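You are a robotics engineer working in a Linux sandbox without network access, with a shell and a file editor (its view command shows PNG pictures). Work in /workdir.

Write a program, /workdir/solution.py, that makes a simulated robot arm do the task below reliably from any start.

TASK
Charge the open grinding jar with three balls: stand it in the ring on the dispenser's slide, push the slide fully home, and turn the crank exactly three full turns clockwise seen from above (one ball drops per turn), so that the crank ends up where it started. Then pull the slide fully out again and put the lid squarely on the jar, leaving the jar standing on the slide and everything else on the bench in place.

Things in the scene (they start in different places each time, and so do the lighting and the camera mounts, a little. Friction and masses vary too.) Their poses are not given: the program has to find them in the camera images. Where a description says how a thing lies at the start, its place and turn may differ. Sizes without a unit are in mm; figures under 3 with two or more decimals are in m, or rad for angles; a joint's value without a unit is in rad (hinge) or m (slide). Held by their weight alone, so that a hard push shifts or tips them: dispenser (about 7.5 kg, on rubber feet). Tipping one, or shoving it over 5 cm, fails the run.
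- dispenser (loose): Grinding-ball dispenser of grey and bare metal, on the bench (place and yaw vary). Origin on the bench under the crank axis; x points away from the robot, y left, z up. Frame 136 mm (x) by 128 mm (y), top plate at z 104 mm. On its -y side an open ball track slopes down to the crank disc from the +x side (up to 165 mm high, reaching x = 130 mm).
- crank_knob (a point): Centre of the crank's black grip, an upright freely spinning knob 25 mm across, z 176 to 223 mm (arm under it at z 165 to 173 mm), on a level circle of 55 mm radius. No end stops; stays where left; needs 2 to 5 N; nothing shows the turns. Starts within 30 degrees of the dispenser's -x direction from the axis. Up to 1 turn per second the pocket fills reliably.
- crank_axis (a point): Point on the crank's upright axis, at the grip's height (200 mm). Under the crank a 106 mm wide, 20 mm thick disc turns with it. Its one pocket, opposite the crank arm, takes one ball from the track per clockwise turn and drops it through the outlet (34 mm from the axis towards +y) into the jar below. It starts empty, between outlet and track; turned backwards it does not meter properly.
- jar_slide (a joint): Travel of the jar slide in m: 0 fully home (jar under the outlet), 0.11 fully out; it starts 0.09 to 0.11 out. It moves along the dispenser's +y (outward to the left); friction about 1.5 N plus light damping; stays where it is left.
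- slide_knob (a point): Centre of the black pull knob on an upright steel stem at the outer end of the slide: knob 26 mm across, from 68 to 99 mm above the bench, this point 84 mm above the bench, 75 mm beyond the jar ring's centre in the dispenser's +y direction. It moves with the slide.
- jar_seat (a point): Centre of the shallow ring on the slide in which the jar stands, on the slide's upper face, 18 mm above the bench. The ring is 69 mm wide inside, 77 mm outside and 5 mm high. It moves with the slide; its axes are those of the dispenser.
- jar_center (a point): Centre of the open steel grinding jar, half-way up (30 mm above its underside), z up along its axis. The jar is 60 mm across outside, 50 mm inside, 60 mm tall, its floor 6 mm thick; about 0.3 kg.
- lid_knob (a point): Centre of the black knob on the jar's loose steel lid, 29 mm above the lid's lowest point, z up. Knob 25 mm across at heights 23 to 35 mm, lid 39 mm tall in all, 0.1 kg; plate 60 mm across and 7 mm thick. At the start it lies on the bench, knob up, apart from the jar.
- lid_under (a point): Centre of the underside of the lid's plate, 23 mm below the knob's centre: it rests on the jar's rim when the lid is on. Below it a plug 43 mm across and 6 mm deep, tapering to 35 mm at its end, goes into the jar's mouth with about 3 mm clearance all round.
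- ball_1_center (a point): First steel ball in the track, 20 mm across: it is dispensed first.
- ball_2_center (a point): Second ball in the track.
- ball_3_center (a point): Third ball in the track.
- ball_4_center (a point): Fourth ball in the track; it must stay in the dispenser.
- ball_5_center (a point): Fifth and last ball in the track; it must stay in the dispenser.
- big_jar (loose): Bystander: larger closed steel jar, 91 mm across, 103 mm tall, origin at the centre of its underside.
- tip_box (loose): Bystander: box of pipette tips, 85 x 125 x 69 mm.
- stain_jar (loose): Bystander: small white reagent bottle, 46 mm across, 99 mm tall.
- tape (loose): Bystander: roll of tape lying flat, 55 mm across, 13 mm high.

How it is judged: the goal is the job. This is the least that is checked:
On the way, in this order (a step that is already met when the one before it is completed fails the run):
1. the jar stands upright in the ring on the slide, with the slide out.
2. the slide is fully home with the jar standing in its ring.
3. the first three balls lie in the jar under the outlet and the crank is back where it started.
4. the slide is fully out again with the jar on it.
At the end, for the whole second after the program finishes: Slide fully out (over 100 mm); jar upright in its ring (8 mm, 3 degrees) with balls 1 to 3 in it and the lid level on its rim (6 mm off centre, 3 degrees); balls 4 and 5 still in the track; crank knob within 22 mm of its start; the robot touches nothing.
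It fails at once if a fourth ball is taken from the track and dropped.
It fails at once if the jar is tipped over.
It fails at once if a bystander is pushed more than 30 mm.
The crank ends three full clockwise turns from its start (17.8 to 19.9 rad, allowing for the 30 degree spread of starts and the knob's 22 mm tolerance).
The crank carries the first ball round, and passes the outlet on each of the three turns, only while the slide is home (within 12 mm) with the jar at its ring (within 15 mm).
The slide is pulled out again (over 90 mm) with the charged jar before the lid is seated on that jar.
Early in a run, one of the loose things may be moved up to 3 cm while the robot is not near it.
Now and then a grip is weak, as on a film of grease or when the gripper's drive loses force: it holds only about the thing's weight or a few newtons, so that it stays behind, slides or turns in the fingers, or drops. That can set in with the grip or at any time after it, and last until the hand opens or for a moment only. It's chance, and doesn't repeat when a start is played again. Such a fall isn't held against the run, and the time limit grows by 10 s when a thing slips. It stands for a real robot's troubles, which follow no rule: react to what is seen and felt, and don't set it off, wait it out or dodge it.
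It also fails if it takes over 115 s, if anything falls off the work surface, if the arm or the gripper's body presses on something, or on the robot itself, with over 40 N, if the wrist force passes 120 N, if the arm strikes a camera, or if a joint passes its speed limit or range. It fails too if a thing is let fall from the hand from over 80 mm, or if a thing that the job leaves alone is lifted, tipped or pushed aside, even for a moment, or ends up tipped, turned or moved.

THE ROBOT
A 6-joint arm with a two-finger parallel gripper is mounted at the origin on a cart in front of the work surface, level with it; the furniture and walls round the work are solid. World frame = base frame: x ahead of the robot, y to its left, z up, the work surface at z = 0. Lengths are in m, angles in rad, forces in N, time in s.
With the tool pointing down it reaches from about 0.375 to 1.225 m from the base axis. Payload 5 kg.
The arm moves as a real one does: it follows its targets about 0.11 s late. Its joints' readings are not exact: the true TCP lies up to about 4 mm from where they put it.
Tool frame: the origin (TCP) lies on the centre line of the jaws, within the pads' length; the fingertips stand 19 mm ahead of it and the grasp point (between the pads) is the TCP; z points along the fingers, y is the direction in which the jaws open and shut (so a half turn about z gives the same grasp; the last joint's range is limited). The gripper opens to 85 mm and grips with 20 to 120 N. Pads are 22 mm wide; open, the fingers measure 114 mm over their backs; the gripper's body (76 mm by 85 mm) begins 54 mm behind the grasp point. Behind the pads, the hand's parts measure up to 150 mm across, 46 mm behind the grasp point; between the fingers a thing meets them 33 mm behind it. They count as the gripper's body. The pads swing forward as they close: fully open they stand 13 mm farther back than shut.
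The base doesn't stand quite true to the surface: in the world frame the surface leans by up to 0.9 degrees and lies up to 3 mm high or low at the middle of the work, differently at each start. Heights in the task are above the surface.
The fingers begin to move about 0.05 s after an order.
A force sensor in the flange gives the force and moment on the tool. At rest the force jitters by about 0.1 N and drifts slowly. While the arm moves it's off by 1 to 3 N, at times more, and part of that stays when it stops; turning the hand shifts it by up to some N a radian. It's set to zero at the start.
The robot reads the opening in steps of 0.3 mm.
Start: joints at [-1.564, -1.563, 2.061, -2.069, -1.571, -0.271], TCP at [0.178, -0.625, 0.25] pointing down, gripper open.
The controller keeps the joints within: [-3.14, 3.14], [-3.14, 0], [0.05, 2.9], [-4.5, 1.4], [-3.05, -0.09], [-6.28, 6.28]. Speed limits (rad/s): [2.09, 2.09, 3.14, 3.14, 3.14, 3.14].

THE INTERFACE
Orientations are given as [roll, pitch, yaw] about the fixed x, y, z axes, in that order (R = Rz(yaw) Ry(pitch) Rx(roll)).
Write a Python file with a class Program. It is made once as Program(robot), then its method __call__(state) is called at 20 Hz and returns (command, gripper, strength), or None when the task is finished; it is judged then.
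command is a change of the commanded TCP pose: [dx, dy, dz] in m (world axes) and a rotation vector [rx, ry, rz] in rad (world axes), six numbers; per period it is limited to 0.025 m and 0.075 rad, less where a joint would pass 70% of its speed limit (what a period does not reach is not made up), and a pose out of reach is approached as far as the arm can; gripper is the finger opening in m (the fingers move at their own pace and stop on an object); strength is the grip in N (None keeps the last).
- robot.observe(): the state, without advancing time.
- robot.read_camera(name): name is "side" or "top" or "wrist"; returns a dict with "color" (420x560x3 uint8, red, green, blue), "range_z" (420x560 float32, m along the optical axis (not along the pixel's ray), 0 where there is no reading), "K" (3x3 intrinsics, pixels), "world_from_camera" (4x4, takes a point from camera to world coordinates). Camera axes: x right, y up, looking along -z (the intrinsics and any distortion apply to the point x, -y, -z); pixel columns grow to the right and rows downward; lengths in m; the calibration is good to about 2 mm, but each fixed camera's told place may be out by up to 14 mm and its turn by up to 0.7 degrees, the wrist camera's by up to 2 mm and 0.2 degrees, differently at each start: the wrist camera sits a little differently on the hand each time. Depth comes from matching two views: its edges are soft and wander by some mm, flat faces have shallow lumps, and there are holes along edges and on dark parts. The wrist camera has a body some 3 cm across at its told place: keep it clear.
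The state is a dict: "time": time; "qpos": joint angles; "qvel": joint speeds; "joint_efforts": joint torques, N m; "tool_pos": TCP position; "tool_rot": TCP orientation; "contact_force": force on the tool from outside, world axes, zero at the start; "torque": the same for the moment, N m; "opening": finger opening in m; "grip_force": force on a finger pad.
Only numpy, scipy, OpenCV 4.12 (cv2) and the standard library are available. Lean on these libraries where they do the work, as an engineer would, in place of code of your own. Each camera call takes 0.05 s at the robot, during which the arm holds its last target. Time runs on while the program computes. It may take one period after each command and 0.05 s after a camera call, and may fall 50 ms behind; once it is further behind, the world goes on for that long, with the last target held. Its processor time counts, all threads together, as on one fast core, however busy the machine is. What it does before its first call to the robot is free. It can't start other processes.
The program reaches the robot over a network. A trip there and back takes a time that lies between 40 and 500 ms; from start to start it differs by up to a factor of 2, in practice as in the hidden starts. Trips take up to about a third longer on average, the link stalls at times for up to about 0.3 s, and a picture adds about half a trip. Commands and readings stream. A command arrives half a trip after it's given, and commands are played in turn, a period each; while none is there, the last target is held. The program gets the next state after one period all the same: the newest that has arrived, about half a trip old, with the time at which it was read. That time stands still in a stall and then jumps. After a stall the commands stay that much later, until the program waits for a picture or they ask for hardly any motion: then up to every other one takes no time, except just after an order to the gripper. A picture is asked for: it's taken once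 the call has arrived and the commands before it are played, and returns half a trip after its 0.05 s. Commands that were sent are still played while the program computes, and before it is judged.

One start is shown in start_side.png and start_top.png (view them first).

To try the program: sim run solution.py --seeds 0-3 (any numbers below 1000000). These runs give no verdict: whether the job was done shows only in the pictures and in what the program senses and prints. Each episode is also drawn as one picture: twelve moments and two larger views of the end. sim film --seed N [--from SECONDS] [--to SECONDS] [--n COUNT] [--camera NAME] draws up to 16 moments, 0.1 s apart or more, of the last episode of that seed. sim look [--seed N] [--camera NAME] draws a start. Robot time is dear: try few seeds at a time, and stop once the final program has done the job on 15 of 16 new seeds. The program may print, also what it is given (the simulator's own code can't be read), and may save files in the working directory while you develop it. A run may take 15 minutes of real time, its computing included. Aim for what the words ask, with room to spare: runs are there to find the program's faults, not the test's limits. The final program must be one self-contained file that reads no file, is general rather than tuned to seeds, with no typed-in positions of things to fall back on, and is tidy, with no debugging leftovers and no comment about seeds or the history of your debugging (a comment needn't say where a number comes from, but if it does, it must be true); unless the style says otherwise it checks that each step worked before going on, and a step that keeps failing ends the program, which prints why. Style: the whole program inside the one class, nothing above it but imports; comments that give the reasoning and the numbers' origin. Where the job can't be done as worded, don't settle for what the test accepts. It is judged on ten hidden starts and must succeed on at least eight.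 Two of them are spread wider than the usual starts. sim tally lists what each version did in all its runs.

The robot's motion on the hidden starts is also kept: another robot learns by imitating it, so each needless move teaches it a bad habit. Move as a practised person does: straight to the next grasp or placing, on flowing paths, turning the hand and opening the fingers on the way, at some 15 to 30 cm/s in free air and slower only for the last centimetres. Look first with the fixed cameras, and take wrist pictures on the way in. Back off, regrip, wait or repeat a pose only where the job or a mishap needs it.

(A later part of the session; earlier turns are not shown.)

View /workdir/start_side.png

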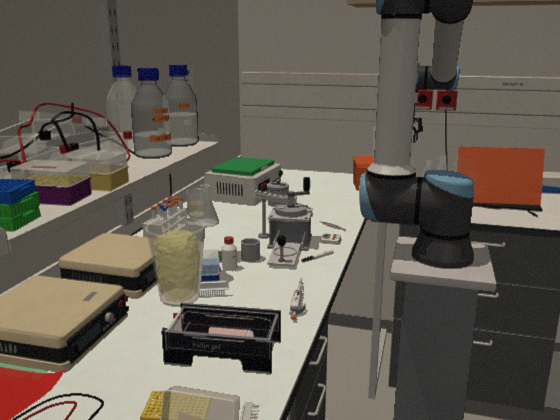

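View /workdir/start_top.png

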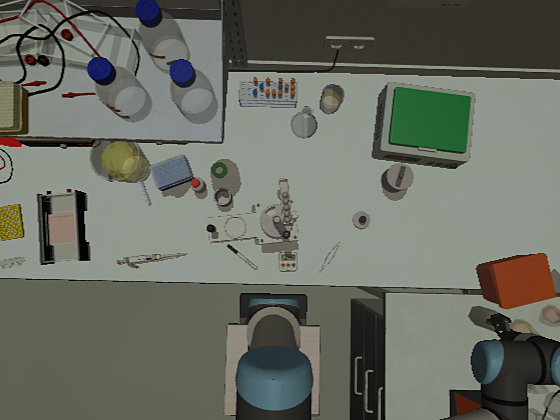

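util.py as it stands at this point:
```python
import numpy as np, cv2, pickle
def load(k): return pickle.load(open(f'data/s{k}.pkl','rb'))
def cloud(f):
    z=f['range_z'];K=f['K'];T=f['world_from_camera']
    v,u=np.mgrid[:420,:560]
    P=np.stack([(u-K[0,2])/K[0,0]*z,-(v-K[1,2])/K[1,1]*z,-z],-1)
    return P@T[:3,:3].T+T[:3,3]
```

```bash
cd /workdir; cat > solution.py <<'E'
import cv2
import numpy as np
from scipy import ndimage, optimize
from scipy.spatial.transform import Rotation


class Program:
    """Charges the grinding jar with three balls and puts its lid on.

    The top camera gives the rough layout; a wrist picture on the way in to each
    grasp or placing gives the exact place, and one on the way out checks the
    result. The job is a generator that yields once per control period. The hand
    always points down, so its pose is a position and a yaw. Units: m, rad, s, N.
    Heights are above the bench. Sizes are the task's unless marked "measured"
    (from wrist depth pictures).
    """

    DT = 0.05
    TRIES = 4                  # attempts at a step before the program gives up

    # Motion. The yaw rate stays under the 1.5 rad/s command limit, so no command is clipped.
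    SPEED, ACCEL, YAW_RATE = 0.28, 0.7, 1.3
    MIN_REACH = 0.40           # the arm reaches in to 0.375
    OPEN, KNOB_OPEN = 0.085, 0.050

    # Dispenser, in its own frame.
    SEAT_H, PLATE_H, PLATE_HALF_Y = 0.018, 0.104, 0.064
    SEAT_HOME_Y, SEAT_TO_KNOB, TRAVEL = 0.034, 0.075, 0.110
    CRANK_R, CRANK_TOP, HUB_TOP = 0.055, 0.223, 0.179      # hub top measured
    KNOB_WIDTH = 0.0255        # slide knob 26 mm, crank knob 25 mm

    # Loose parts. grip: TCP height over the underside, which puts the pads deep on the
    # jar yet above the 5 mm ring, and round the lid's knob with the tips 4 mm above its
    # plate. face: height and radii of the flat ring by which the part is recognised.
    JAR = dict(name="jar", width=0.060, opening=OPEN, grip=0.038, top=0.060,
               face=(0.060, 0.025, 0.030))
    LID = dict(name="lid", width=0.025, opening=KNOB_OPEN, grip=0.036, top=0.039,
               face=(0.013, 0.015, 0.030))
    LID_PLUG = 0.006

    class Failure(Exception):
        """A step has kept failing; the message says why."""

    class View:
        """One picture as points in bench terms: foot point xy and height h over the bench."""

        def __init__(self, points, dark, in_hand=None):
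            self.in_hand = in_hand
            # The bench is the commonest level near z = 0; trimming drops the things on it.
            low = points[(np.abs(points[:, 2]) < 0.035) & (points[:, 0] > 0.3)
                         & (points[:, 0] < 0.95) & (np.abs(points[:, 1]) < 0.65)][::5]
            if len(low) < 200:
                raise Program.Failure("the bench is not in the picture")
            rows = np.c_[low[:, :2], np.ones(len(low))]
            plane = np.array([0, 0, np.percentile(low[:, 2], 35)])
            for band in (0.010, 0.006, 0.004, 0.003):
                keep = np.abs(rows @ plane - low[:, 2]) < band
                plane = np.linalg.lstsq(rows[keep], low[keep, 2], rcond=None)[0]
            self.slope, self.level = plane[:2], plane[2]
            self.h = points[:, 2] - points[:, :2] @ self.slope - self.level
            self.xy = points[:, :2] + self.h[:, None] * self.slope
            self.dark = dark

        def above(self, xy, h):
            """The world point h over the foot point xy, along the bench's normal."""
            return np.r_[xy - h * self.slope, xy @ self.slope + self.level + h]

        def select(self, centre, radius, low, high):
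            """Mask of the points within radius of centre and between two heights."""
            offset = self.xy - centre
            return (self.h > low) & (self.h < high) & (np.einsum("ij,ij->i", offset, offset) < radius ** 2)

    def __init__(self, robot):
        self.robot = robot
        self.job = None
        self.opening, self.strength = self.OPEN, 40.0

    def __call__(self, state):
        self.state = state
        if self.job is None:
            self.pos, self.yaw = np.array(state["tool_pos"]), float(state["tool_rot"][2])
            self.job = self.run()
        pos, yaw = self.pos.copy(), self.yaw
        try:
            next(self.job)
        except StopIteration:
            return None
        except self.Failure as reason:
            print(f"Stopped at {state['time']:.1f} s: {reason}")
            return None
        return np.r_[self.pos - pos, 0, 0, self.yaw - yaw], self.opening, self.strength

    # ------------------------------------------------------------------ the job

    def run(self):
        self.home = self.pos.copy()
        self.calibrate_wrist()
        self.survey()
        yield from self.seat_jar()
        yield from self.push_slide_home()
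        yield from self.turn_crank()
        yield from self.pull_slide_out()
        yield from self.put_lid_on()
        print(f"Done at {self.state['time']:.1f} s: three balls dispensed, slide out, lid on.")

    def seat_jar(self):
        """Stands the jar in the ring. Ends above the ring with self.view showing it there."""
        place = self.rough["jar"]
        for _ in range(self.TRIES):
            yield from self.pick(self.JAR, place)
            if (yield from self.carry_to_ring()):
                yield from self.release(self.OPEN)
                # From this high the picture also holds the top plate's edge.
                yield from self.follow([self.view.above(self.seat - 0.005 * self.out, 0.175)])
                self.look()
                self.find_slide()
                jar = self.find_part(self.JAR, self.seat, 0.03, [self.SEAT_H])
                # The ring leaves 4.5 mm of play; a jar on the ring's edge leans by 5 degrees.
                if jar and np.linalg.norm(jar["xy"] - self.seat) < 0.0065 and jar["tilt"] < 0.04:
                    return
                place = self.seat
                print("The jar does not stand in the ring: taking it again.")
            else:
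                place = yield from self.after_drop(self.JAR)
        raise self.Failure("the jar could not be stood in the ring")

    def carry_to_ring(self):
        """Carries the jar down into the ring; False if it leaves the fingers on the way."""
        lost = lambda: self.lost(self.JAR["width"])
        for _ in range(self.TRIES):
            # The jar hides what lies below it and farther in, so the camera is put
            # over the ring's outer half, with the jar 35 mm above the top plate.
            goal = self.view.above(self.seat - 0.010 * self.out, 0.178)
            if not (yield from self.travel(goal, self.slide_yaw(), self.JAR, lost)):
                return False
            self.look()
            if self.find_slide():
                break
        else:
            raise self.Failure("the ring on the slide was not found")
        return (yield from self.set_down(self.JAR, self.seat, self.SEAT_H))

    def push_slide_home(self):
        """Ends above the crank with self.view showing the dispenser's top."""
        self.find_axis_by_plate()
        for _ in range(self.TRIES):
            yield from self.move_slide(0.0)
            # Straight up beside the frame, then across above the crank's knob.
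            knob = self.axis + self.CRANK_R * self.unit(self.crank_angle)
            goal = self.view.above(knob, 0.265)
            yield from self.follow([np.r_[self.pos[:2], goal[2]], goal], rounding=0.03)
            self.look()
            self.find_crank()
            self.find_slide_knob(self.axis + (self.SEAT_HOME_Y + self.SEAT_TO_KNOB + 0.04) * self.out, 0.06)
            if self.extension() < 0.003:
                return
            print(f"The slide is still {self.extension() * 1e3:.0f} mm out: pushing again.")
        raise self.Failure("the slide does not go home")

    def turn_crank(self):
        """Three clockwise turns, counted by the hand's path and confirmed by the camera."""
        end = self.crank_angle - 6 * np.pi
        for _ in range(self.TRIES + 1):
            knob = self.axis + self.CRANK_R * self.unit(self.crank_angle)
            # Pads on the knob's upper 38 mm, tips 11 mm above the crank's arm.
            yield from self.reach(knob, 0.203, self.CRANK_TOP)
            if (yield from self.grip(self.KNOB_WIDTH, 30.0)):
                yield from self.circle(end)
            yield from self.release(self.KNOB_OPEN)
            yield from self.follow([np.r_[self.pos[:2], self.view.above(self.axis, 0.255)[2]]])
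            self.look()
            self.find_crank()
            # 0.1 rad is 5.5 mm at the knob.
            if abs(self.crank_angle - end) < 0.1:
                balls = self.count_track_balls()
                if balls != 2:
                    raise self.Failure(f"{balls} balls are in the track after three turns, not 2")
                return
            print(f"The crank is {self.crank_angle - end:.2f} rad short: taking it again.")
        raise self.Failure("the crank could not be turned three times")

    def pull_slide_out(self):
        """Ends above the jar, with its place in self.jar."""
        for _ in range(self.TRIES):
            yield from self.move_slide(self.TRAVEL)
            seat = self.axis + (self.SEAT_HOME_Y + self.TRAVEL) * self.out
            yield from self.follow([self.pos + [0, 0, 0.04], self.view.above(seat + 0.04 * self.out, 0.15)])
            self.look()
            self.find_slide_knob(seat + (self.SEAT_TO_KNOB - 0.04) * self.out, 0.06)
            if self.extension() > self.TRAVEL - 0.003:
                self.seat = self.knob - self.SEAT_TO_KNOB * self.out
                jar = self.find_part(self.JAR, self.seat, 0.02, [self.SEAT_H])
                if not jar:
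                    raise self.Failure("the jar has not come out with the slide")
                self.jar = jar["xy"]
                return
            print(f"The slide is only {self.extension() * 1e3:.0f} mm out: pulling again.")
        raise self.Failure("the slide does not come fully out")

    def put_lid_on(self):
        place = self.rough["lid"]
        seated = self.SEAT_H + self.JAR["top"] - self.LID_PLUG
        lost = lambda: self.lost(self.LID["width"])
        for _ in range(self.TRIES):
            yield from self.pick(self.LID, place)
            # 25 mm short of the jar, so that the lid hides less than half of the rim.
            goal = self.view.above(self.jar - 0.025 * self.out, 0.165)
            held = yield from self.travel(goal, self.slide_yaw(), self.LID, lost)
            if held:
                self.look()
                jar = self.find_part(self.JAR, self.jar, 0.01, [self.SEAT_H], cover=0.25)
                self.jar = jar["xy"] if jar else self.jar
                held = yield from self.set_down(self.LID, self.jar, seated)
            if not held:
                place = yield from self.after_drop(self.LID)
                continue
            yield from self.release(self.KNOB_OPEN)
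            yield from self.follow([self.pos + [0, 0, 0.06]])
            self.look()
            lid = self.find_part(self.LID, self.jar, 0.02, [seated])
            # A plug caught on the rim lifts one side by 6 mm, some 0.1 rad.
            if lid and lid["tilt"] < 0.035 and abs(lid["base"] - seated) < 0.003:
                return
            place = self.jar
            print("The lid does not sit squarely: taking it again.")
        raise self.Failure("the lid could not be put squarely on the jar")

    # ------------------------------------------------------------ manipulation

    def pick(self, part, place):
        """Goes to the part that should be near place and closes the fingers on it."""
        bases = [0.0, self.SEAT_H]
        if part is self.LID:
            bases.append(self.SEAT_H + self.JAR["top"] - self.LID_PLUG)
        self.opening = part["opening"]
        for attempt in range(self.TRIES):
            self.forget(place)
            yaw = self.choose_yaw(part, place, 0.0, [self.obstacles])
            height = max(0.16, self.lowest(self.obstacles, place, yaw, 0.035) + 0.02)
            yield from self.travel(self.view.above(place, height), yaw)
            self.look()
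            # The top camera may be 3 cm out, and the part may have been moved by 3 cm.
            found = self.find_part(part, place, 0.09, bases)
            if not found:
                print(f"The {part['name']} is not where it was expected: looking from above.")
                place = yield from self.search(part)
                continue
            xy, base = found["xy"], found["base"]
            near = self.obstacles_in_view(xy, base)
            if self.lowest(near, xy, yaw, 0.008) > base + part["grip"] - 0.005:
                yaw = self.choose_yaw(part, xy, base, [near, self.obstacles + np.r_[xy - place, 0]])
            yield from self.reach(xy, base + part["grip"], base + part["top"], yaw)
            if (yield from self.grip(part["width"], 50.0)):
                return
            print(f"No hold on the {part['name']}: trying again.")
            yield from self.release(part["opening"])
            place = xy
        raise self.Failure(f"the {part['name']} could not be picked up")

    def set_down(self, part, xy, base):
        """Lowers the held part until its underside is at height base; False if it is gone."""
        held = self.find_in_hand(part)
        if held is None:
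            self.lost_at = self.pos[:2].copy()
            return False
        offset, hang = held
        xy = xy - self.rotation(self.slide_yaw()) @ (offset * [1, -1])
        yield from self.reach(xy, base + hang, base + hang, self.slide_yaw())
        return True

    def after_drop(self, part):
        """Opens the hand and returns where the part was last felt."""
        print(f"The {part['name']} has slipped from the fingers at {self.state['time']:.1f} s.")
        yield from self.release(part["opening"])
        return self.lost_at

    def search(self, part):
        """Takes the arm out of the top camera's way and finds the part again."""
        yield from self.travel(self.home, self.yaw)
        yield from self.settle()
        self.view = self.top_view()
        return self.match_part(part, self.height_map(self.view))

    def move_slide(self, target):
        """Takes the slide by its knob to the end stop at the given extension and lets go."""
        self.opening = self.KNOB_OPEN
        yield from self.reach(self.knob, 0.087, 0.099, self.slide_yaw())
        if (yield from self.grip(self.KNOB_WIDTH, 30.0)):
            distance = target - self.extension()
            way = np.r_[self.out, self.out @ self.view.slope] * np.sign(distance)
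            lost = lambda: self.lost(self.KNOB_WIDTH)
            goal = self.pos + way * (abs(distance) + 0.001)
            if (yield from self.follow([goal], speed=0.15, gentle=True, stop=lost)):
                yield from self.settle()
        yield from self.release(self.KNOB_OPEN)

    def circle(self, end):
        """Carries the held knob round to the angle end; crank_angle follows the real hand."""
        start = self.crank_angle
        centre = self.pos[:2] - self.CRANK_R * self.unit(start)
        origin = self.pos.copy()
        # Half a turn per second, 17 cm/s at the knob: half the rate at which the pocket still fills.
        arc = np.linspace(0, abs(end - start) * self.CRANK_R, 600)
        times, speed = self.timing(arc, np.full(len(arc), np.pi * self.CRANK_R))
        for t in np.arange(self.DT, times[-1] + self.DT, self.DT):
            angle = np.interp(t, times, np.linspace(start, end, len(arc)))
            radius = self.CRANK_R * (1 + 0.0021 * (np.interp(t, times, speed) / self.CRANK_R) ** 2)
            xy = centre + radius * self.unit(angle)
            self.pos = np.r_[xy, origin[2] + (xy - origin[:2]) @ self.view.slope]
            yield
            if self.lost(self.KNOB_WIDTH):
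                return
            arm = self.state["tool_pos"][:2] - centre
            self.crank_angle += self.wrap(np.arctan2(arm[1], arm[0]) - self.crank_angle)
        self.crank_angle = end
        yield from self.wait(0.1)

    def reach(self, xy, height, top, yaw=None):
        """Lines up 35 mm above top, then comes straight down to height, slowly at the end."""
        goal = self.view.above(xy, height)
        over = self.view.above(xy, top + 0.035)
        over[2] = min(max(over[2], (self.pos[2] + goal[2]) / 2), self.pos[2])
        if self.pos[2] > self.view.above(xy, 0.24)[2]:
            over[2] = self.pos[2]
        yield from self.follow([over, goal], yaw, rounding=0.012, gentle=True)

    def grip(self, width, strength):
        """Closes the fingers; True once they rest on something of the given width."""
        self.opening, self.strength = 0.0, strength
        self.tare = np.array(self.state["contact_force"])
        for _ in range(int(2.5 / self.DT)):
            yield
            opening = self.state["opening"]
            if opening > width + 0.006:
                self.tare += 0.4 * (self.state["contact_force"] - self.tare)
            elif opening < width - 0.005:
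                break
            elif self.state["grip_force"] > 0.5 * strength:
                return True
        return False

    def release(self, opening):
        self.opening = opening
        yield from self.wait(0.25)

    def lost(self, width):
        """True when the fingers have closed past the thing they held."""
        self.lost_at = np.array(self.state["tool_pos"][:2])
        return self.state["opening"] < width - 0.005

    # ------------------------------------------------------------------ motion

    def wait(self, seconds):
        for _ in range(round(seconds / self.DT)):
            yield

    def settle(self):
        """Holds still until the delayed readings show the arm at rest at its target."""
        for _ in range(int(1.5 / self.DT)):
            yield
            if (np.linalg.norm(self.state["tool_pos"] - self.pos) < 0.004
                    and np.abs(self.state["qvel"]).max() < 0.01):
                return

    def timing(self, arc, limit):
        """Times and speeds along a path, from rest to rest, within limit and ACCEL."""
        square = limit ** 2
        square[[0, -1]] = 0
        ramp = 2 * self.ACCEL * arc
        square = np.minimum(square, np.minimum.accumulate(square - ramp) + ramp)
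        square = np.minimum(square, np.minimum.accumulate((square + ramp)[::-1])[::-1] - ramp)
        speed = np.sqrt(np.maximum(square, 1e-8))
        return np.r_[0, np.cumsum(2 * np.diff(arc) / (speed[1:] + speed[:-1]))], speed

    def follow(self, waypoints, yaw=None, speed=SPEED, rounding=0.02, gentle=False, stop=None):
        """Runs through the waypoints with rounded corners; False if stop() ends it early.

        The hand turns while it moves sideways, so that it comes down and goes up
        between things without turning. gentle slows the last 15 mm.
        """
        corners = np.vstack([self.pos, *waypoints])
        marks = self.arc_length(corners)
        turn = 0.0 if yaw is None else yaw - self.yaw
        if marks[-1] < 1e-4:
            return True
        count = max(int(marks[-1] / 0.001), 20)
        even = np.linspace(0, marks[-1], count)
        path = np.column_stack([np.interp(even, marks, column) for column in corners.T])
        # Mirroring the ends keeps them, and their directions, through the smoothing.
        sigma = rounding / even[1]
        pad = int(4 * sigma) + 1
        padded = np.pad(path, ((pad, pad), (0, 0)), "reflect", reflect_type="odd")
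        path = ndimage.gaussian_filter1d(padded, sigma, axis=0)[pad:-pad]
        arc = self.arc_length(path) + 1e-9 * np.arange(count)
        share = self.arc_length(path[:, :2]) + 0.005 * np.minimum(arc / marks[1].clip(0.001), 1)
        yaws = self.yaw + turn * share / share[-1]

        bend = np.linalg.norm(np.gradient(np.gradient(path, arc, axis=0), arc, axis=0), axis=1)
        limit = np.minimum(speed, np.sqrt(1.5 * self.ACCEL / (bend + 1e-6)))
        limit = np.minimum(limit, self.YAW_RATE / (np.abs(np.gradient(yaws, arc)) + 1e-6))
        if gentle:
            limit = np.minimum(limit, 0.02 + 5 * (arc[-1] - arc))
        times, _ = self.timing(arc, limit)
        for t in np.linspace(0, times[-1], int(np.ceil(times[-1] / self.DT)) + 1)[1:]:
            self.pos = np.array([np.interp(t, times, column) for column in path.T])
            self.yaw = float(np.interp(t, times, yaws))
            yield
            if stop and stop():
                return False
        return True

    def travel(self, goal, yaw, load=None, stop=None):
        """Goes to goal on the lowest arch that clears everything on the bench."""
        track = np.linspace(self.pos[:2], goal[:2], 25)
        radius = np.linalg.norm(track, axis=1)
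        least = min(self.MIN_REACH, radius[0], radius[-1])
        track *= np.maximum(1, least / radius)[:, None]
        # 35 mm to the sides for the top camera's error and for things moved since; 25 mm below.
        heights = np.array([self.view.above(xy, self.lowest(self.obstacles, xy, turn, 0.035, load) + 0.025)[2]
                            for xy, turn in zip(track, np.linspace(self.yaw, yaw, len(track)))])
        heights[0] = max(heights[0], self.pos[2] + (0.04 if self.pos[2] < 0.13 else 0))
        heights[-1] = goal[2]
        # The taut string over these heights: the highest chord above each point.
        i, j, k = np.ogrid[:25, :25, :25]
        chords = heights[i] + (heights[j] - heights[i]) * (k - i) / np.maximum(j - i, 1)
        heights = np.where((i <= k) & (k <= j), chords, -1).max(axis=(0, 1))
        return (yield from self.follow(np.c_[track, heights], yaw, rounding=0.025, stop=stop))

    def lowest(self, obstacles, xy, yaw, margin, load=None):
        """The least TCP height at which the hand, widened by margin, clears the obstacles."""
        local = (obstacles[:, :2] - xy) @ self.rotation(yaw)
        x, y, h = local[:, 0], np.abs(local[:, 1]), obstacles[:, 2]
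        half = (load["width"] if load else self.opening) / 2
        # Boxes in the tool frame: x from, x to, half width along the jaws, underside over the TCP.
        boxes = [(-0.014, 0.014, half + 0.015, -0.019),     # fingers
                 (-0.020, 0.020, 0.075, 0.020),             # finger links
                 (-0.038, 0.038, 0.043, 0.054),             # body
                 (0.0, 0.088, 0.028, 0.100)]                # camera, measured at x 66, 123 up
        if load:
            boxes.append((-0.030, 0.030, 0.030, -load["grip"]))
        floor = load["grip"] if load else 0.019
        for x0, x1, width, under in boxes:
            inside = np.hypot(x - x.clip(x0, x1), (y - width).clip(0)) <= margin
            floor = max(floor, h[inside].max(initial=0) - under)
        return floor

    def choose_yaw(self, part, xy, base, clouds):
        """The yaw with room round the hand that spreads the turning best over both trips."""
        final = self.slide_yaw()
        before = np.linalg.norm(xy - self.pos[:2]) + 0.05
        after = np.linalg.norm(xy - self.seat) + 0.15
        clouds = [cloud[np.linalg.norm(cloud[:, :2] - xy, axis=1) < 0.14] for cloud in clouds]
        yaws = sorted(final + np.radians(np.arange(-180, 121, 10)),
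                      key=lambda yaw: (yaw - self.yaw) ** 2 / before + (final - yaw) ** 2 / after)
        for used in (clouds, clouds[:1]):
            for margin in (0.035, 0.025, 0.015, 0.008, 0.003):
                for yaw in yaws:
                    if all(self.lowest(cloud, xy, yaw, margin) < base + part["grip"] - 0.003 for cloud in used):
                        return yaw
        return yaws[0]

    def slide_yaw(self):
        """Jaws across the slide, camera on the outer side, clear of the frame and the crank."""
        return float(np.arctan2(self.out[1], self.out[0]))

    def extension(self):
        return (self.knob - self.axis) @ self.out - self.SEAT_HOME_Y - self.SEAT_TO_KNOB

    # -------------------------------------------------------------- top camera

    CELL = 0.004               # about one top-camera pixel on the bench
    MAP_ORIGIN = np.array([0.12, -0.80])
    MAP_SHAPE = (220, 400)

    def top_view(self):
        picture = self.robot.read_camera("top")
        depth = picture["range_z"]
        # Holes take their nearest reading, so that the black knobs stay in the picture.
        depth = depth[tuple(ndimage.distance_transform_edt(depth == 0, return_distances=False,
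                                                           return_indices=True))]
        grey = picture["color"].max(axis=2)
        points = self.transform(picture["world_from_camera"], self.camera_points(depth, picture["K"]))
        return self.View(points, grey.ravel() < 0.3 * np.median(grey))

    def height_map(self, view):
        """Height and blackness of the bench seen from straight above."""
        cells = np.round((view.xy - self.MAP_ORIGIN) / self.CELL).astype(int)
        keep = np.all((cells >= 0) & (cells < self.MAP_SHAPE), axis=1) & (view.h < 0.26)
        order = np.flatnonzero(keep)[np.argsort(view.h[keep])]
        layers = np.zeros((*self.MAP_SHAPE, 2), np.float32)
        empty = np.ones(self.MAP_SHAPE, bool)
        layers[tuple(cells[order].T)] = np.c_[view.h[order].clip(-0.03), 0.03 * view.dark[order]]
        empty[tuple(cells[order].T)] = False
        # Small gaps take their neighbour; ground hidden behind things counts as bench.
        gap, nearest = ndimage.distance_transform_edt(empty, return_indices=True)
        return layers[tuple(nearest)] * (gap < 1.5)[..., None]

    def match(self, layers, model, mask):
        """Best place of a model in the map, and the rms misfit there."""
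        misfit = cv2.matchTemplate(layers, model.astype(np.float32), cv2.TM_SQDIFF, mask=mask.astype(np.uint8))
        cell = np.unravel_index(np.argmin(misfit), misfit.shape)
        xy = self.MAP_ORIGIN + (np.array(cell) + len(mask) // 2) * self.CELL
        return xy, np.sqrt(max(misfit[cell], 0) / mask.sum())

    def match_part(self, part, layers):
        radius = np.hypot(*np.mgrid[-11:12, -11:12]) * self.CELL
        if part is self.JAR:
            height, black = np.select([radius < 0.023, radius < 0.032], [0.006, 0.055]), 0 * radius
        else:
            height, black = np.select([radius < 0.0125, radius < 0.030], [0.037, 0.013]), 0.03 * (radius < 0.0125)
        model = cv2.GaussianBlur(np.dstack([height, black]), (0, 0), 0.8)
        xy, misfit = self.match(layers, model, radius < 0.042)
        if misfit > 0.02:
            raise self.Failure(f"no upright {part['name']} is to be seen on the bench")
        return xy

    def match_dispenser(self, heights):
        """Axis and yaw of the dispenser from its frame, disc, track and drawn-out slide."""
        grid = np.moveaxis(np.mgrid[-42:43, -42:43], 0, -1) * self.CELL
        centre = np.array([0.0, 0.07])      # keeps the model compact
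        best = (np.inf,)
        for yaw in np.radians(np.arange(-45, 46, 3)):
            x, y = np.moveaxis(grid @ self.rotation(yaw) + centre, -1, 0)
            # The track's and the slide's widths are measured.
            model = np.select([(x > -0.01) & (x < 0.13) & (np.abs(y + 0.034) < 0.014),
                               np.hypot(x, y) < 0.053,
                               (np.abs(x) < 0.068) & (np.abs(y) < self.PLATE_HALF_Y),
                               (np.abs(x) < 0.043) & (y > 0) & (y < 0.22)],
                              [0.155, 0.13, self.PLATE_H, self.SEAT_H])
            mask = cv2.dilate((model > 0).astype(np.uint8), np.ones((7, 7)))
            xy, misfit = self.match(heights, cv2.GaussianBlur(model, (0, 0), 0.8), mask)
            if misfit < best[0]:
                best = misfit, xy - self.rotation(yaw) @ centre, yaw
        if best[0] > 0.04:
            raise self.Failure("the dispenser is not to be seen on the bench")
        return best[1:]

    def survey(self):
        """Rough places of everything, and the obstacle points for planning the trips."""
        view = self.view = self.top_view()
        layers = self.height_map(view)
        self.axis, yaw = self.match_dispenser(np.ascontiguousarray(layers[..., 0]))
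        self.out = self.unit(yaw + np.pi / 2)
        self.seat = self.axis + (self.SEAT_HOME_Y + 0.10) * self.out
        self.crank_angle = yaw + np.pi
        self.rough = {part["name"]: self.match_part(part, layers) for part in (self.JAR, self.LID)}

        # Left out: the robot's own base and parked arm, and the shelf, which is not flown over.
        x, y = view.xy.T
        keep = ((view.h > 0.01) & (view.h < np.where(x > 0.3, 0.25, 0.2)) & (np.hypot(x, y) > 0.32)
                & (x > 0.1) & (x < 0.95) & (np.abs(y) < 0.8))
        # The black knobs may give no depth, so they are added wherever they can be.
        knobs = [np.r_[self.axis + r * self.unit(self.crank_angle + a), self.CRANK_TOP]
                 for r in (0.045, 0.067) for a in np.linspace(-0.7, 0.7, 9)]
        knobs += [np.r_[self.seat + d * self.out, 0.099] for d in (0.055, 0.075, 0.095)]
        self.obstacles = np.vstack([np.c_[view.xy, view.h][keep], knobs])

    def forget(self, xy):
        """Takes the part to be picked up out of the obstacles."""
        distance = np.linalg.norm(self.obstacles[:, :2] - xy, axis=1)
        self.obstacles = self.obstacles[(distance > 0.042) | (self.obstacles[:, 2] > 0.07)]

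    # ------------------------------------------------------------ wrist camera

    def calibrate_wrist(self):
        """Finds the camera's true place on the hand from the open pads in its picture."""
        picture = self.robot.read_camera("wrist")
        tool = np.eye(4)
        tool[:3, :3] = Rotation.from_euler("xyz", self.state["tool_rot"]).as_matrix()
        tool[:3, 3] = self.state["tool_pos"]
        told = np.linalg.inv(tool) @ picture["world_from_camera"]
        x, y, z = self.transform(told, self.camera_points(picture["range_z"], picture["K"])).T
        pads, half = (z > -0.021) & (z < 0), self.state["opening"] / 2
        inner = [pads & (np.abs(x) < 0.007) & (np.abs(y - side * half) < 0.006) for side in (-1, 1)]
        self.mount = told.copy()
        if min(face.sum() for face in inner) > 50:
            # The inner faces lie evenly about y = 0; the edges towards the camera at x = 11 mm.
            middle = np.mean([np.median(y[face]) for face in inner])
            edge = pads & (x > 0.005) & (np.abs(np.abs(y - middle) - half - 0.004) < 0.002)
            ahead = np.median(x[edge]) - 0.011 if edge.sum() > 50 else 0.0
            self.mount[:2, 3] -= np.clip([ahead, middle], -0.003, 0.003)
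        self.mount_fix = np.linalg.inv(told) @ self.mount

    def look(self):
        """Takes a wrist picture into self.view."""
        picture = self.robot.read_camera("wrist")
        valid = picture["range_z"].ravel() > 0
        points = self.camera_points(picture["range_z"], picture["K"])[valid]
        in_tool = self.transform(self.mount, points)
        # The fingers and what they hold end within 45 mm of the TCP, a little more after a slip.
        x, y, z = in_tool.T
        hand = (z < 0.025) & (np.abs(x) < 0.04) & (np.abs(y) < 0.08)
        if self.opening == 0:
            hand |= (z < 0.06) & (np.hypot(x, y) < 0.042)
        world = self.transform(picture["world_from_camera"] @ self.mount_fix, points[~hand])
        self.view = self.View(world, None, in_tool[hand])

    def obstacles_in_view(self, xy, base):
        """What the last picture shows round a part, without the part itself."""
        view = self.view
        keep = view.select(xy, 0.14, base + 0.01, 0.25) & ~view.select(xy, 0.05, -1, base + 0.065)
        return np.c_[view.xy, view.h][keep][::4]

    def find_ring(self, points, guess, span, inner, outer):
        """Centre of the flat ring or disc that the 2D points fill best, and the share filled."""
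        cell = 0.0015
        size = int((span + outer) / cell) + 6
        cells = np.round((points - guess) / cell).astype(int) + size
        cells = cells[np.all((cells >= 0) & (cells <= 2 * size), axis=1)]
        filled = np.zeros((2 * size + 1, 2 * size + 1), np.float32)
        filled[tuple(cells.T)] = 1
        reach = int(outer / cell) + 5
        radius = np.hypot(*np.mgrid[-reach:reach + 1, -reach:reach + 1]) * cell
        on = (radius >= inner) & (radius <= outer)
        # Points just beside the ring count against it, or any flat top would match.
        off = (radius > inner - 0.007) & (radius < outer + 0.007) & ((radius < inner - 0.003) | (radius > outer + 0.002))
        kernel = on / on.sum() - 0.7 * off / off.sum()
        score = cv2.matchTemplate(filled, kernel.astype(np.float32), cv2.TM_CCORR)
        best = np.unravel_index(np.argmax(score), score.shape)
        return guess + (np.array(best) + reach - size) * cell, float(score[best])

    def fit_circle(self, points, centre, radius, band):
        """Centre of the circle of known radius through the points within band of it."""
        points = points[np.abs(np.linalg.norm(points - centre, axis=1) - radius) < band]
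        if len(points) < 10:
            return centre
        return centre + optimize.least_squares(
            lambda shift: np.linalg.norm(points - centre - shift, axis=1) - radius,
            [0.0, 0.0], loss="soft_l1", f_scale=0.002).x

    def outline_centre(self, points):
        """Centre of a round top from its outline, which holes in the depth leave whole."""
        mean = points.mean(axis=0)
        moments = cv2.moments(cv2.convexHull(((points - mean) * 1e3).astype(np.float32)))
        return mean + np.array([moments["m10"], moments["m01"]]) / max(moments["m00"], 1e-6) * 1e-3

    def find_top(self, guess, span, height, radius, depth, name):
        """Centre of an upright round thing from the top depth of it."""
        points = self.view.xy[self.view.select(guess, span + 2 * radius, height - depth, height + 0.005)]
        centre, score = self.find_ring(points, guess, span, 0.0, radius)
        if score < 0.3:
            raise self.Failure(f"the {name} was not found")
        return self.outline_centre(points[np.linalg.norm(points - centre, axis=1) < radius + 0.003])

    def find_part(self, part, guess, span, bases, cover=0.45):
        """Place, underside height and tilt of the jar or lid standing at one of the heights bases."""
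        view = self.view
        face, inner, outer = part["face"]
        tries = []
        for base in bases:
            band = view.select(guess, 1.5 * span + 0.04, base + face - 0.005, base + face + 0.007)
            tries.append((*self.find_ring(view.xy[band], guess, span, inner, outer), band))
        xy, score, band = max(tries, key=lambda entry: entry[1])
        if score < cover:
            return None
        distance = np.linalg.norm(view.xy[band] - xy, axis=1)
        points, heights = view.xy[band][distance < outer + 0.003], view.h[band][distance < outer + 0.003]
        xy = self.fit_circle(points, xy, 0.027, 0.006) if part is self.JAR else self.outline_centre(points)
        level, tilt = self.fit_face(points - xy, heights, inner, outer)
        return dict(xy=xy, base=level - face, tilt=tilt)

    def fit_face(self, offsets, heights, inner, outer):
        """Height and tilt of a flat ring, leaving out its edges, which the depth rounds off."""
        distance = np.linalg.norm(offsets, axis=1)
        keep = (distance > inner + 0.001) & (distance < outer - 0.001)
        rows = np.c_[offsets[keep], np.ones(keep.sum())]
        plane = optimize.least_squares(lambda p: rows @ p - heights[keep], [0, 0, np.median(heights)],
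                                       loss="soft_l1", f_scale=0.0007).x
        return plane[2], np.hypot(*plane[:2])

    def find_in_hand(self, part):
        """The held part's offset in the tool's x and y and its underside's depth below the TCP."""
        face, inner, outer = part["face"]
        x, y, z = self.view.in_hand.T
        # The stretch of the face that is towards the camera and clear of the fingers.
        strip = (np.abs(y) < 0.012) & (x > 0.018) & (z > -0.03)
        if strip.sum() < 200:
            return None
        level = np.percentile(z[strip], 10)
        top = strip & (np.abs(z - level) < 0.0015)
        edge = np.percentile(x[top] + outer - np.sqrt(outer ** 2 - y[top] ** 2), 98)
        return np.array([edge - outer, 0.0]), np.median(z[top]) + face

    def find_slide(self):
        """Updates seat, out and knob; False, with a better guess of seat, if too little ring shows."""
        view = self.view
        deck = view.select(self.seat, 0.15, self.SEAT_H - 0.003, self.SEAT_H + 0.003)
        level = np.median(view.h[deck]) if deck.any() else self.SEAT_H
        points = view.xy[view.select(self.seat, 0.13, level + 0.0022, level + 0.008)]
        seat, score = self.find_ring(points, self.seat, 0.06, 0.0345, 0.0385)
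        if score < 0.3:
            self.find_slide_knob(self.seat + self.SEAT_TO_KNOB * self.out, 0.06)
            self.seat = self.knob - self.SEAT_TO_KNOB * self.out
            return False
        self.seat = self.fit_circle(points, seat, 0.0365, 0.004)
        # The slide runs the way in which its deck is narrowest.
        offsets = view.xy[deck] - self.seat
        along, across = offsets @ self.out, offsets @ [self.out[1], -self.out[0]]
        offsets = offsets[(np.abs(across) < 0.052) & (along > -0.04) & (along < 0.088)][::3]
        angles = self.slide_yaw() + np.linspace(-0.14, 0.14, 71)
        spill = [np.maximum(np.abs(side - (side.max() + side.min()) / 2) - 0.040, 0) ** 2
                 for side in (offsets @ self.unit(angle - np.pi / 2) for angle in angles)]
        self.out = self.unit(angles[np.argmin([s.sum() for s in spill])])
        return True

    def find_slide_knob(self, guess, span):
        self.knob = self.find_top(guess, span, 0.099, 0.012, 0.010, "slide's knob")

    def find_axis_by_plate(self):
        """The crank's axis from the top plate's near edge, which tells how far the slide is out."""
        view = self.view
        self.find_slide_knob(self.seat + self.SEAT_TO_KNOB * self.out, 0.015)
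        offsets = view.xy[np.abs(view.h - self.PLATE_H) < 0.003] - self.seat
        along, across = offsets @ self.out, offsets @ [self.out[1], -self.out[0]]
        along = along[(np.abs(across) < 0.04) & (along < -0.045) & (along > -0.09)]
        if len(along) < 100:
            raise self.Failure("the dispenser's top plate was not found")
        self.axis = self.seat + (np.percentile(along, 97) - self.PLATE_HALF_Y) * self.out

    def find_crank(self):
        """Updates axis, and crank_angle to the turn nearest its present value."""
        view = self.view
        self.axis = self.find_top(self.axis, 0.015, self.HUB_TOP, 0.010, 0.003, "crank's hub")
        knob = self.find_top(self.axis, 0.065, self.CRANK_TOP, 0.012, 0.006, "crank's knob")
        arm = knob - self.axis
        self.crank_angle += self.wrap(np.arctan2(arm[1], arm[0]) - self.crank_angle)

    def count_track_balls(self):
        """The balls queue at 20 mm steps, and their tops stand above the track's floor."""
        view = self.view
        along = np.array([self.out[1], -self.out[0]])
        count = 2
        for x in (0.040, 0.059, 0.078):
            spot = view.select(self.axis + x * along - 0.034 * self.out, 0.004, 0.12, 0.17)
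            count += bool(spot.any() and np.median(view.h[spot]) > 0.138 + 0.16 * x)
        return count

    # ---------------------------------------------------------------- geometry

    @staticmethod
    def camera_points(depth, K):
        rows, columns = np.indices(depth.shape, dtype=np.float32)
        return np.stack([(columns - K[0, 2]) / K[0, 0] * depth, (K[1, 2] - rows) / K[1, 1] * depth, -depth],
                        axis=-1).reshape(-1, 3)

    @staticmethod
    def transform(matrix, points):
        return points @ matrix[:3, :3].T + matrix[:3, 3]

    @staticmethod
    def arc_length(points):
        return np.r_[0, np.cumsum(np.linalg.norm(np.diff(points, axis=0), axis=1))]

    @staticmethod
    def unit(angle):
        return np.array([np.cos(angle), np.sin(angle)])

    @staticmethod
    def rotation(angle):
        return np.array([[np.cos(angle), -np.sin(angle)], [np.sin(angle), np.cos(angle)]])

    @staticmethod
    def wrap(angle):
        return (angle + np.pi) % (2 * np.pi) - np.pi
E
cat > t1.py <<'E'
from util import *
import time,sys,glob
from solution import Program
class R:
    def __init__(s,d): s.d=d
    def read_camera(s,n): return s.d[n]
class P(Program):
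    def match(s,l,m,k):
        r=super().match(l,m,k); s.ms.append(r[1]); return r
ims=[]
for k in range(12):
    d=load(k);p=P(R(d));p.ms=[];p.state=d['st'];p.pos=d['st']['tool_pos'];p.yaw=d['st']['tool_rot'][2]
    t=time.process_time();p.calibrate_wrist();p.survey();t=time.process_time()-t
    p.forget(p.rough['jar']);yj=p.choose_yaw(p.JAR,p.rough['jar'],0,[p.obstacles])
    p.pos=np.r_[p.seat,0];p.yaw=p.slide_yaw();p.opening=.05
    p.forget(p.rough['lid']);yl=p.choose_yaw(p.LID,p.rough['lid'],0,[p.obstacles])
    print(k,round(t,2),p.axis.round(3),round(np.degrees(p.slide_yaw())-90),{a:b.round(3) for a,b in p.rough.items()},np.round([min(p.ms[:-2]),*p.ms[-2:]],4),len(p.obstacles),np.degrees([yj,yl]).round())
    L=p.height_map(p.view)
    im=cv2.applyColorMap((np.clip((L[...,0]+.01)/.24,0,1)*255).astype('u1'),cv2.COLORMAP_TURBO);im[L[...,1]>0]=0
    im=cv2.resize(im,None,fx=2,fy=2,interpolation=0)
    px=lambda xy:tuple(int(v) for v in (((xy-p.MAP_ORIGIN)/p.CELL+.5)*2)[::-1])
    for xy,c in((p.axis,(255,255,255)),(p.seat,(255,255,255)),(p.rough['jar'],(0,255,0)),(p.rough['lid'],(0,0,255))): cv2.circle(im,px(xy),19,c)
    ims.append(im[::-1,::-1][80:380,120:680])
cv2.imwrite('a.png',np.vstack([np.hstack(ims[i*3:i*3+3]) for i in range(4)]))
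d=load(0);p=P(R(d));p.ms=[];p.state=d['st'];p.calibrate_wrist();p.survey()
log,pics=pickle.load(open('ex1.pkl','rb'))
def look(k): d['wrist']=pics[k][0];t=time.process_time();p.look();print('look',k,round(time.process_time()-t,3))
for k in (0,2): look(k);print(p.find_part(p.JAR,p.rough['jar'],.09,[0,.018]))
for k in (7,8): look(k);print(p.find_part(p.LID,p.rough['lid'],.09,[0,.018,.072]))
for k in (5,6): look(k);print(p.find_slide(),p.seat,np.degrees(p.slide_yaw()));p.find_axis_by_plate();print(p.axis,p.knob,p.extension(),np.linalg.norm(p.knob-p.seat),np.degrees(np.arctan2(*(p.knob-p.seat)[::-1])))
for k in (3,4):
    look(k);p.find_crank();print(p.axis,p.crank_angle,p.count_track_balls(),np.degrees(np.arctan2(*(p.knob-p.axis)[::-1])))
    al=np.array([p.out[1],-p.out[0]])
    print([(x,round(np.median(p.view.h[m])*1e3,1)) for x in range(0,125,5) if (m:=p.view.select(p.axis+x*1e-3*al-.034*p.out,.003,.11,.17)).any()])
E
python3 t1.py
```

View /workdir/a.png

```text
0 0.99 [ 0.512 -0.066] 3 {'jar': array([ 0.432, -0.332]), 'lid': array([0.468, 0.288])} [0.0286 0.0105 0.0056] 25449 [ 43. 113.]
1 0.94 [ 0.483 -0.048] 12 {'jar': array([ 0.512, -0.308]), 'lid': array([0.544, 0.244])} [0.0254 0.0143 0.0058] 26434 [-8. 52.]
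2 0.95 [ 0.572 -0.066] 0 {'jar': array([ 0.4  , -0.268]), 'lid': array([0.468, 0.272])} [0.0276 0.0115 0.0069] 24378 [ 0. 90.]
3 0.96 [ 0.561 -0.174] -6 {'jar': array([ 0.492, -0.472]), 'lid': array([0.5  , 0.232])} [0.0262 0.015  0.0074] 24561 [-56.  24.]
4 0.87 [0.611 0.01 ] 6 {'jar': array([ 0.396, -0.308]), 'lid': array([0.46 , 0.332])} [0.0271 0.0153 0.0054] 26095 [-44.  96.]
5 0.88 [ 0.535 -0.121] 9 {'jar': array([ 0.58 , -0.272]), 'lid': array([0.46 , 0.188])} [0.027  0.0135 0.0078] 24631 [-51.  99.]
6 0.99 [ 0.516 -0.118] -3 {'jar': array([ 0.392, -0.468]), 'lid': array([0.528, 0.308])} [0.0265 0.013  0.0082] 24673 [-93. 167.]
7 0.96 [ 0.573 -0.229] -9 {'jar': array([0.544, 0.172]), 'lid': array([ 0.528, -0.392])} [0.029  0.0104 0.0058] 25666 [ 41. 121.]
8 0.86 [ 0.543 -0.153] 9 {'jar': array([0.46 , 0.328]), 'lid': array([ 0.476, -0.464])} [0.0293 0.0138 0.0058] 25209 [29. 99.]
9 0.9 [ 0.647 -0.072] 12 {'jar': array([0.52 , 0.204]), 'lid': array([ 0.404, -0.34 ])} [0.0269 0.0115 0.0059] 24307 [ 92. 102.]
10 0.9 [ 0.519 -0.074] 6 {'jar': array([0.364, 0.248]), 'lid': array([ 0.404, -0.348])} [0.0245 0.0123 0.0076] 24829 [46. 96.]
11 0.95 [ 0.473 -0.06 ] -12 {'jar': array([0.424, 0.208]), 'lid': array([ 0.396, -0.476])} [0.0257 0.0128 0.0058] 26150 [-2. 78.]
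look 0 0.189
{'xy': array([ 0.43027895, -0.32472746]), 'base': np.float64(-0.0005714901458907656), 'tilt': np.float64(0.004976656501689911)}
look 2 0.251
{'xy': array([ 0.43040725, -0.32481128]), 'base': np.float64(-0.0004867621061169225), 'tilt': np.float64(0.0025648322716085516)}
look 7 0.241
{'xy': array([0.45407096, 0.2885669 ]), 'base': np.float64(-2.3909414667814752e-05), 'tilt': np.float64(0.00228969542200669)}
look 8 0.22
{'xy': array([0.45447168, 0.28870182]), 'base': np.float64(-1.5928256332344362e-05), 'tilt': np.float64(0.001981835849745842)}
look 5 0.207
True [0.49223345 0.0706561 ] 93.0
[ 0.49898173 -0.05810863] [0.48825852 0.14523005] 0.09462121631378846 0.07467981124331145 93.05108960124564
look 6 0.204
True [0.49293156 0.07057283] 93.45836623610467
[ 0.50070507 -0.0580567 ] [0.48854666 0.14511022] 0.09453036719014025 0.07466625903607488 93.36672791707734
look 3 0.192
[ 0.50049644 -0.05759968] 3.2140619003730024 5 93.37368958842626
[(0, np.float64(144.2)), (5, np.float64(142.0)), (10, np.float64(146.9)), (15, np.float64(149.3)), (20, np.float64(149.7)), (25, np.float64(146.8)), (30, np.float64(149.5)), (35, np.float64(152.9)), (40, np.float64(152.9)), (45, np.float64(150.4)), (50, np.float64(153.4)), (55, np.float64(156.6)), (60, np.float64(156.5)), (65, np.float64(152.8)), (70, np.float64(156.4)), (75, np.float64(160.4)), (80, np.float64(159.8)), (85, np.float64(157.1)), (90, np.float64(143.9)), (95, np.float64(143.9)), (100, np.float64(145.0)), (105, np.float64(145.7)), (110, np.float64(146.5)), (115, np.float64(147.5)), (120, np.float64(148.0))]
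look 4 0.176
[ 0.50070307 -0.05756446] 3.2147564264752693 5 93.43248198006809
[(0, np.float64(144.2)), (5, np.float64(142.2)), (10, np.float64(145.2)), (15, np.float64(149.8)), (20, np.float64(149.7)), (25, np.float64(147.1)), (30, np.float64(149.3)), (35, np.float64(153.0)), (40, np.float64(152.9)), (45, np.float64(149.6)), (50, np.float64(153.6)), (55, np.float64(156.6)), (60, np.float64(156.4)), (65, np.float64(152.7)), (70, np.float64(156.5)), (75, np.float64(159.9)), (80, np.float64(159.5)), (85, np.float64(154.2)), (90, np.float64(144.4)), (95, np.float64(143.7)), (100, np.float64(145.0)), (105, np.float64(145.6)), (110, np.float64(146.3)), (115, np.float64(147.5)), (120, np.float64(148.4))]
```

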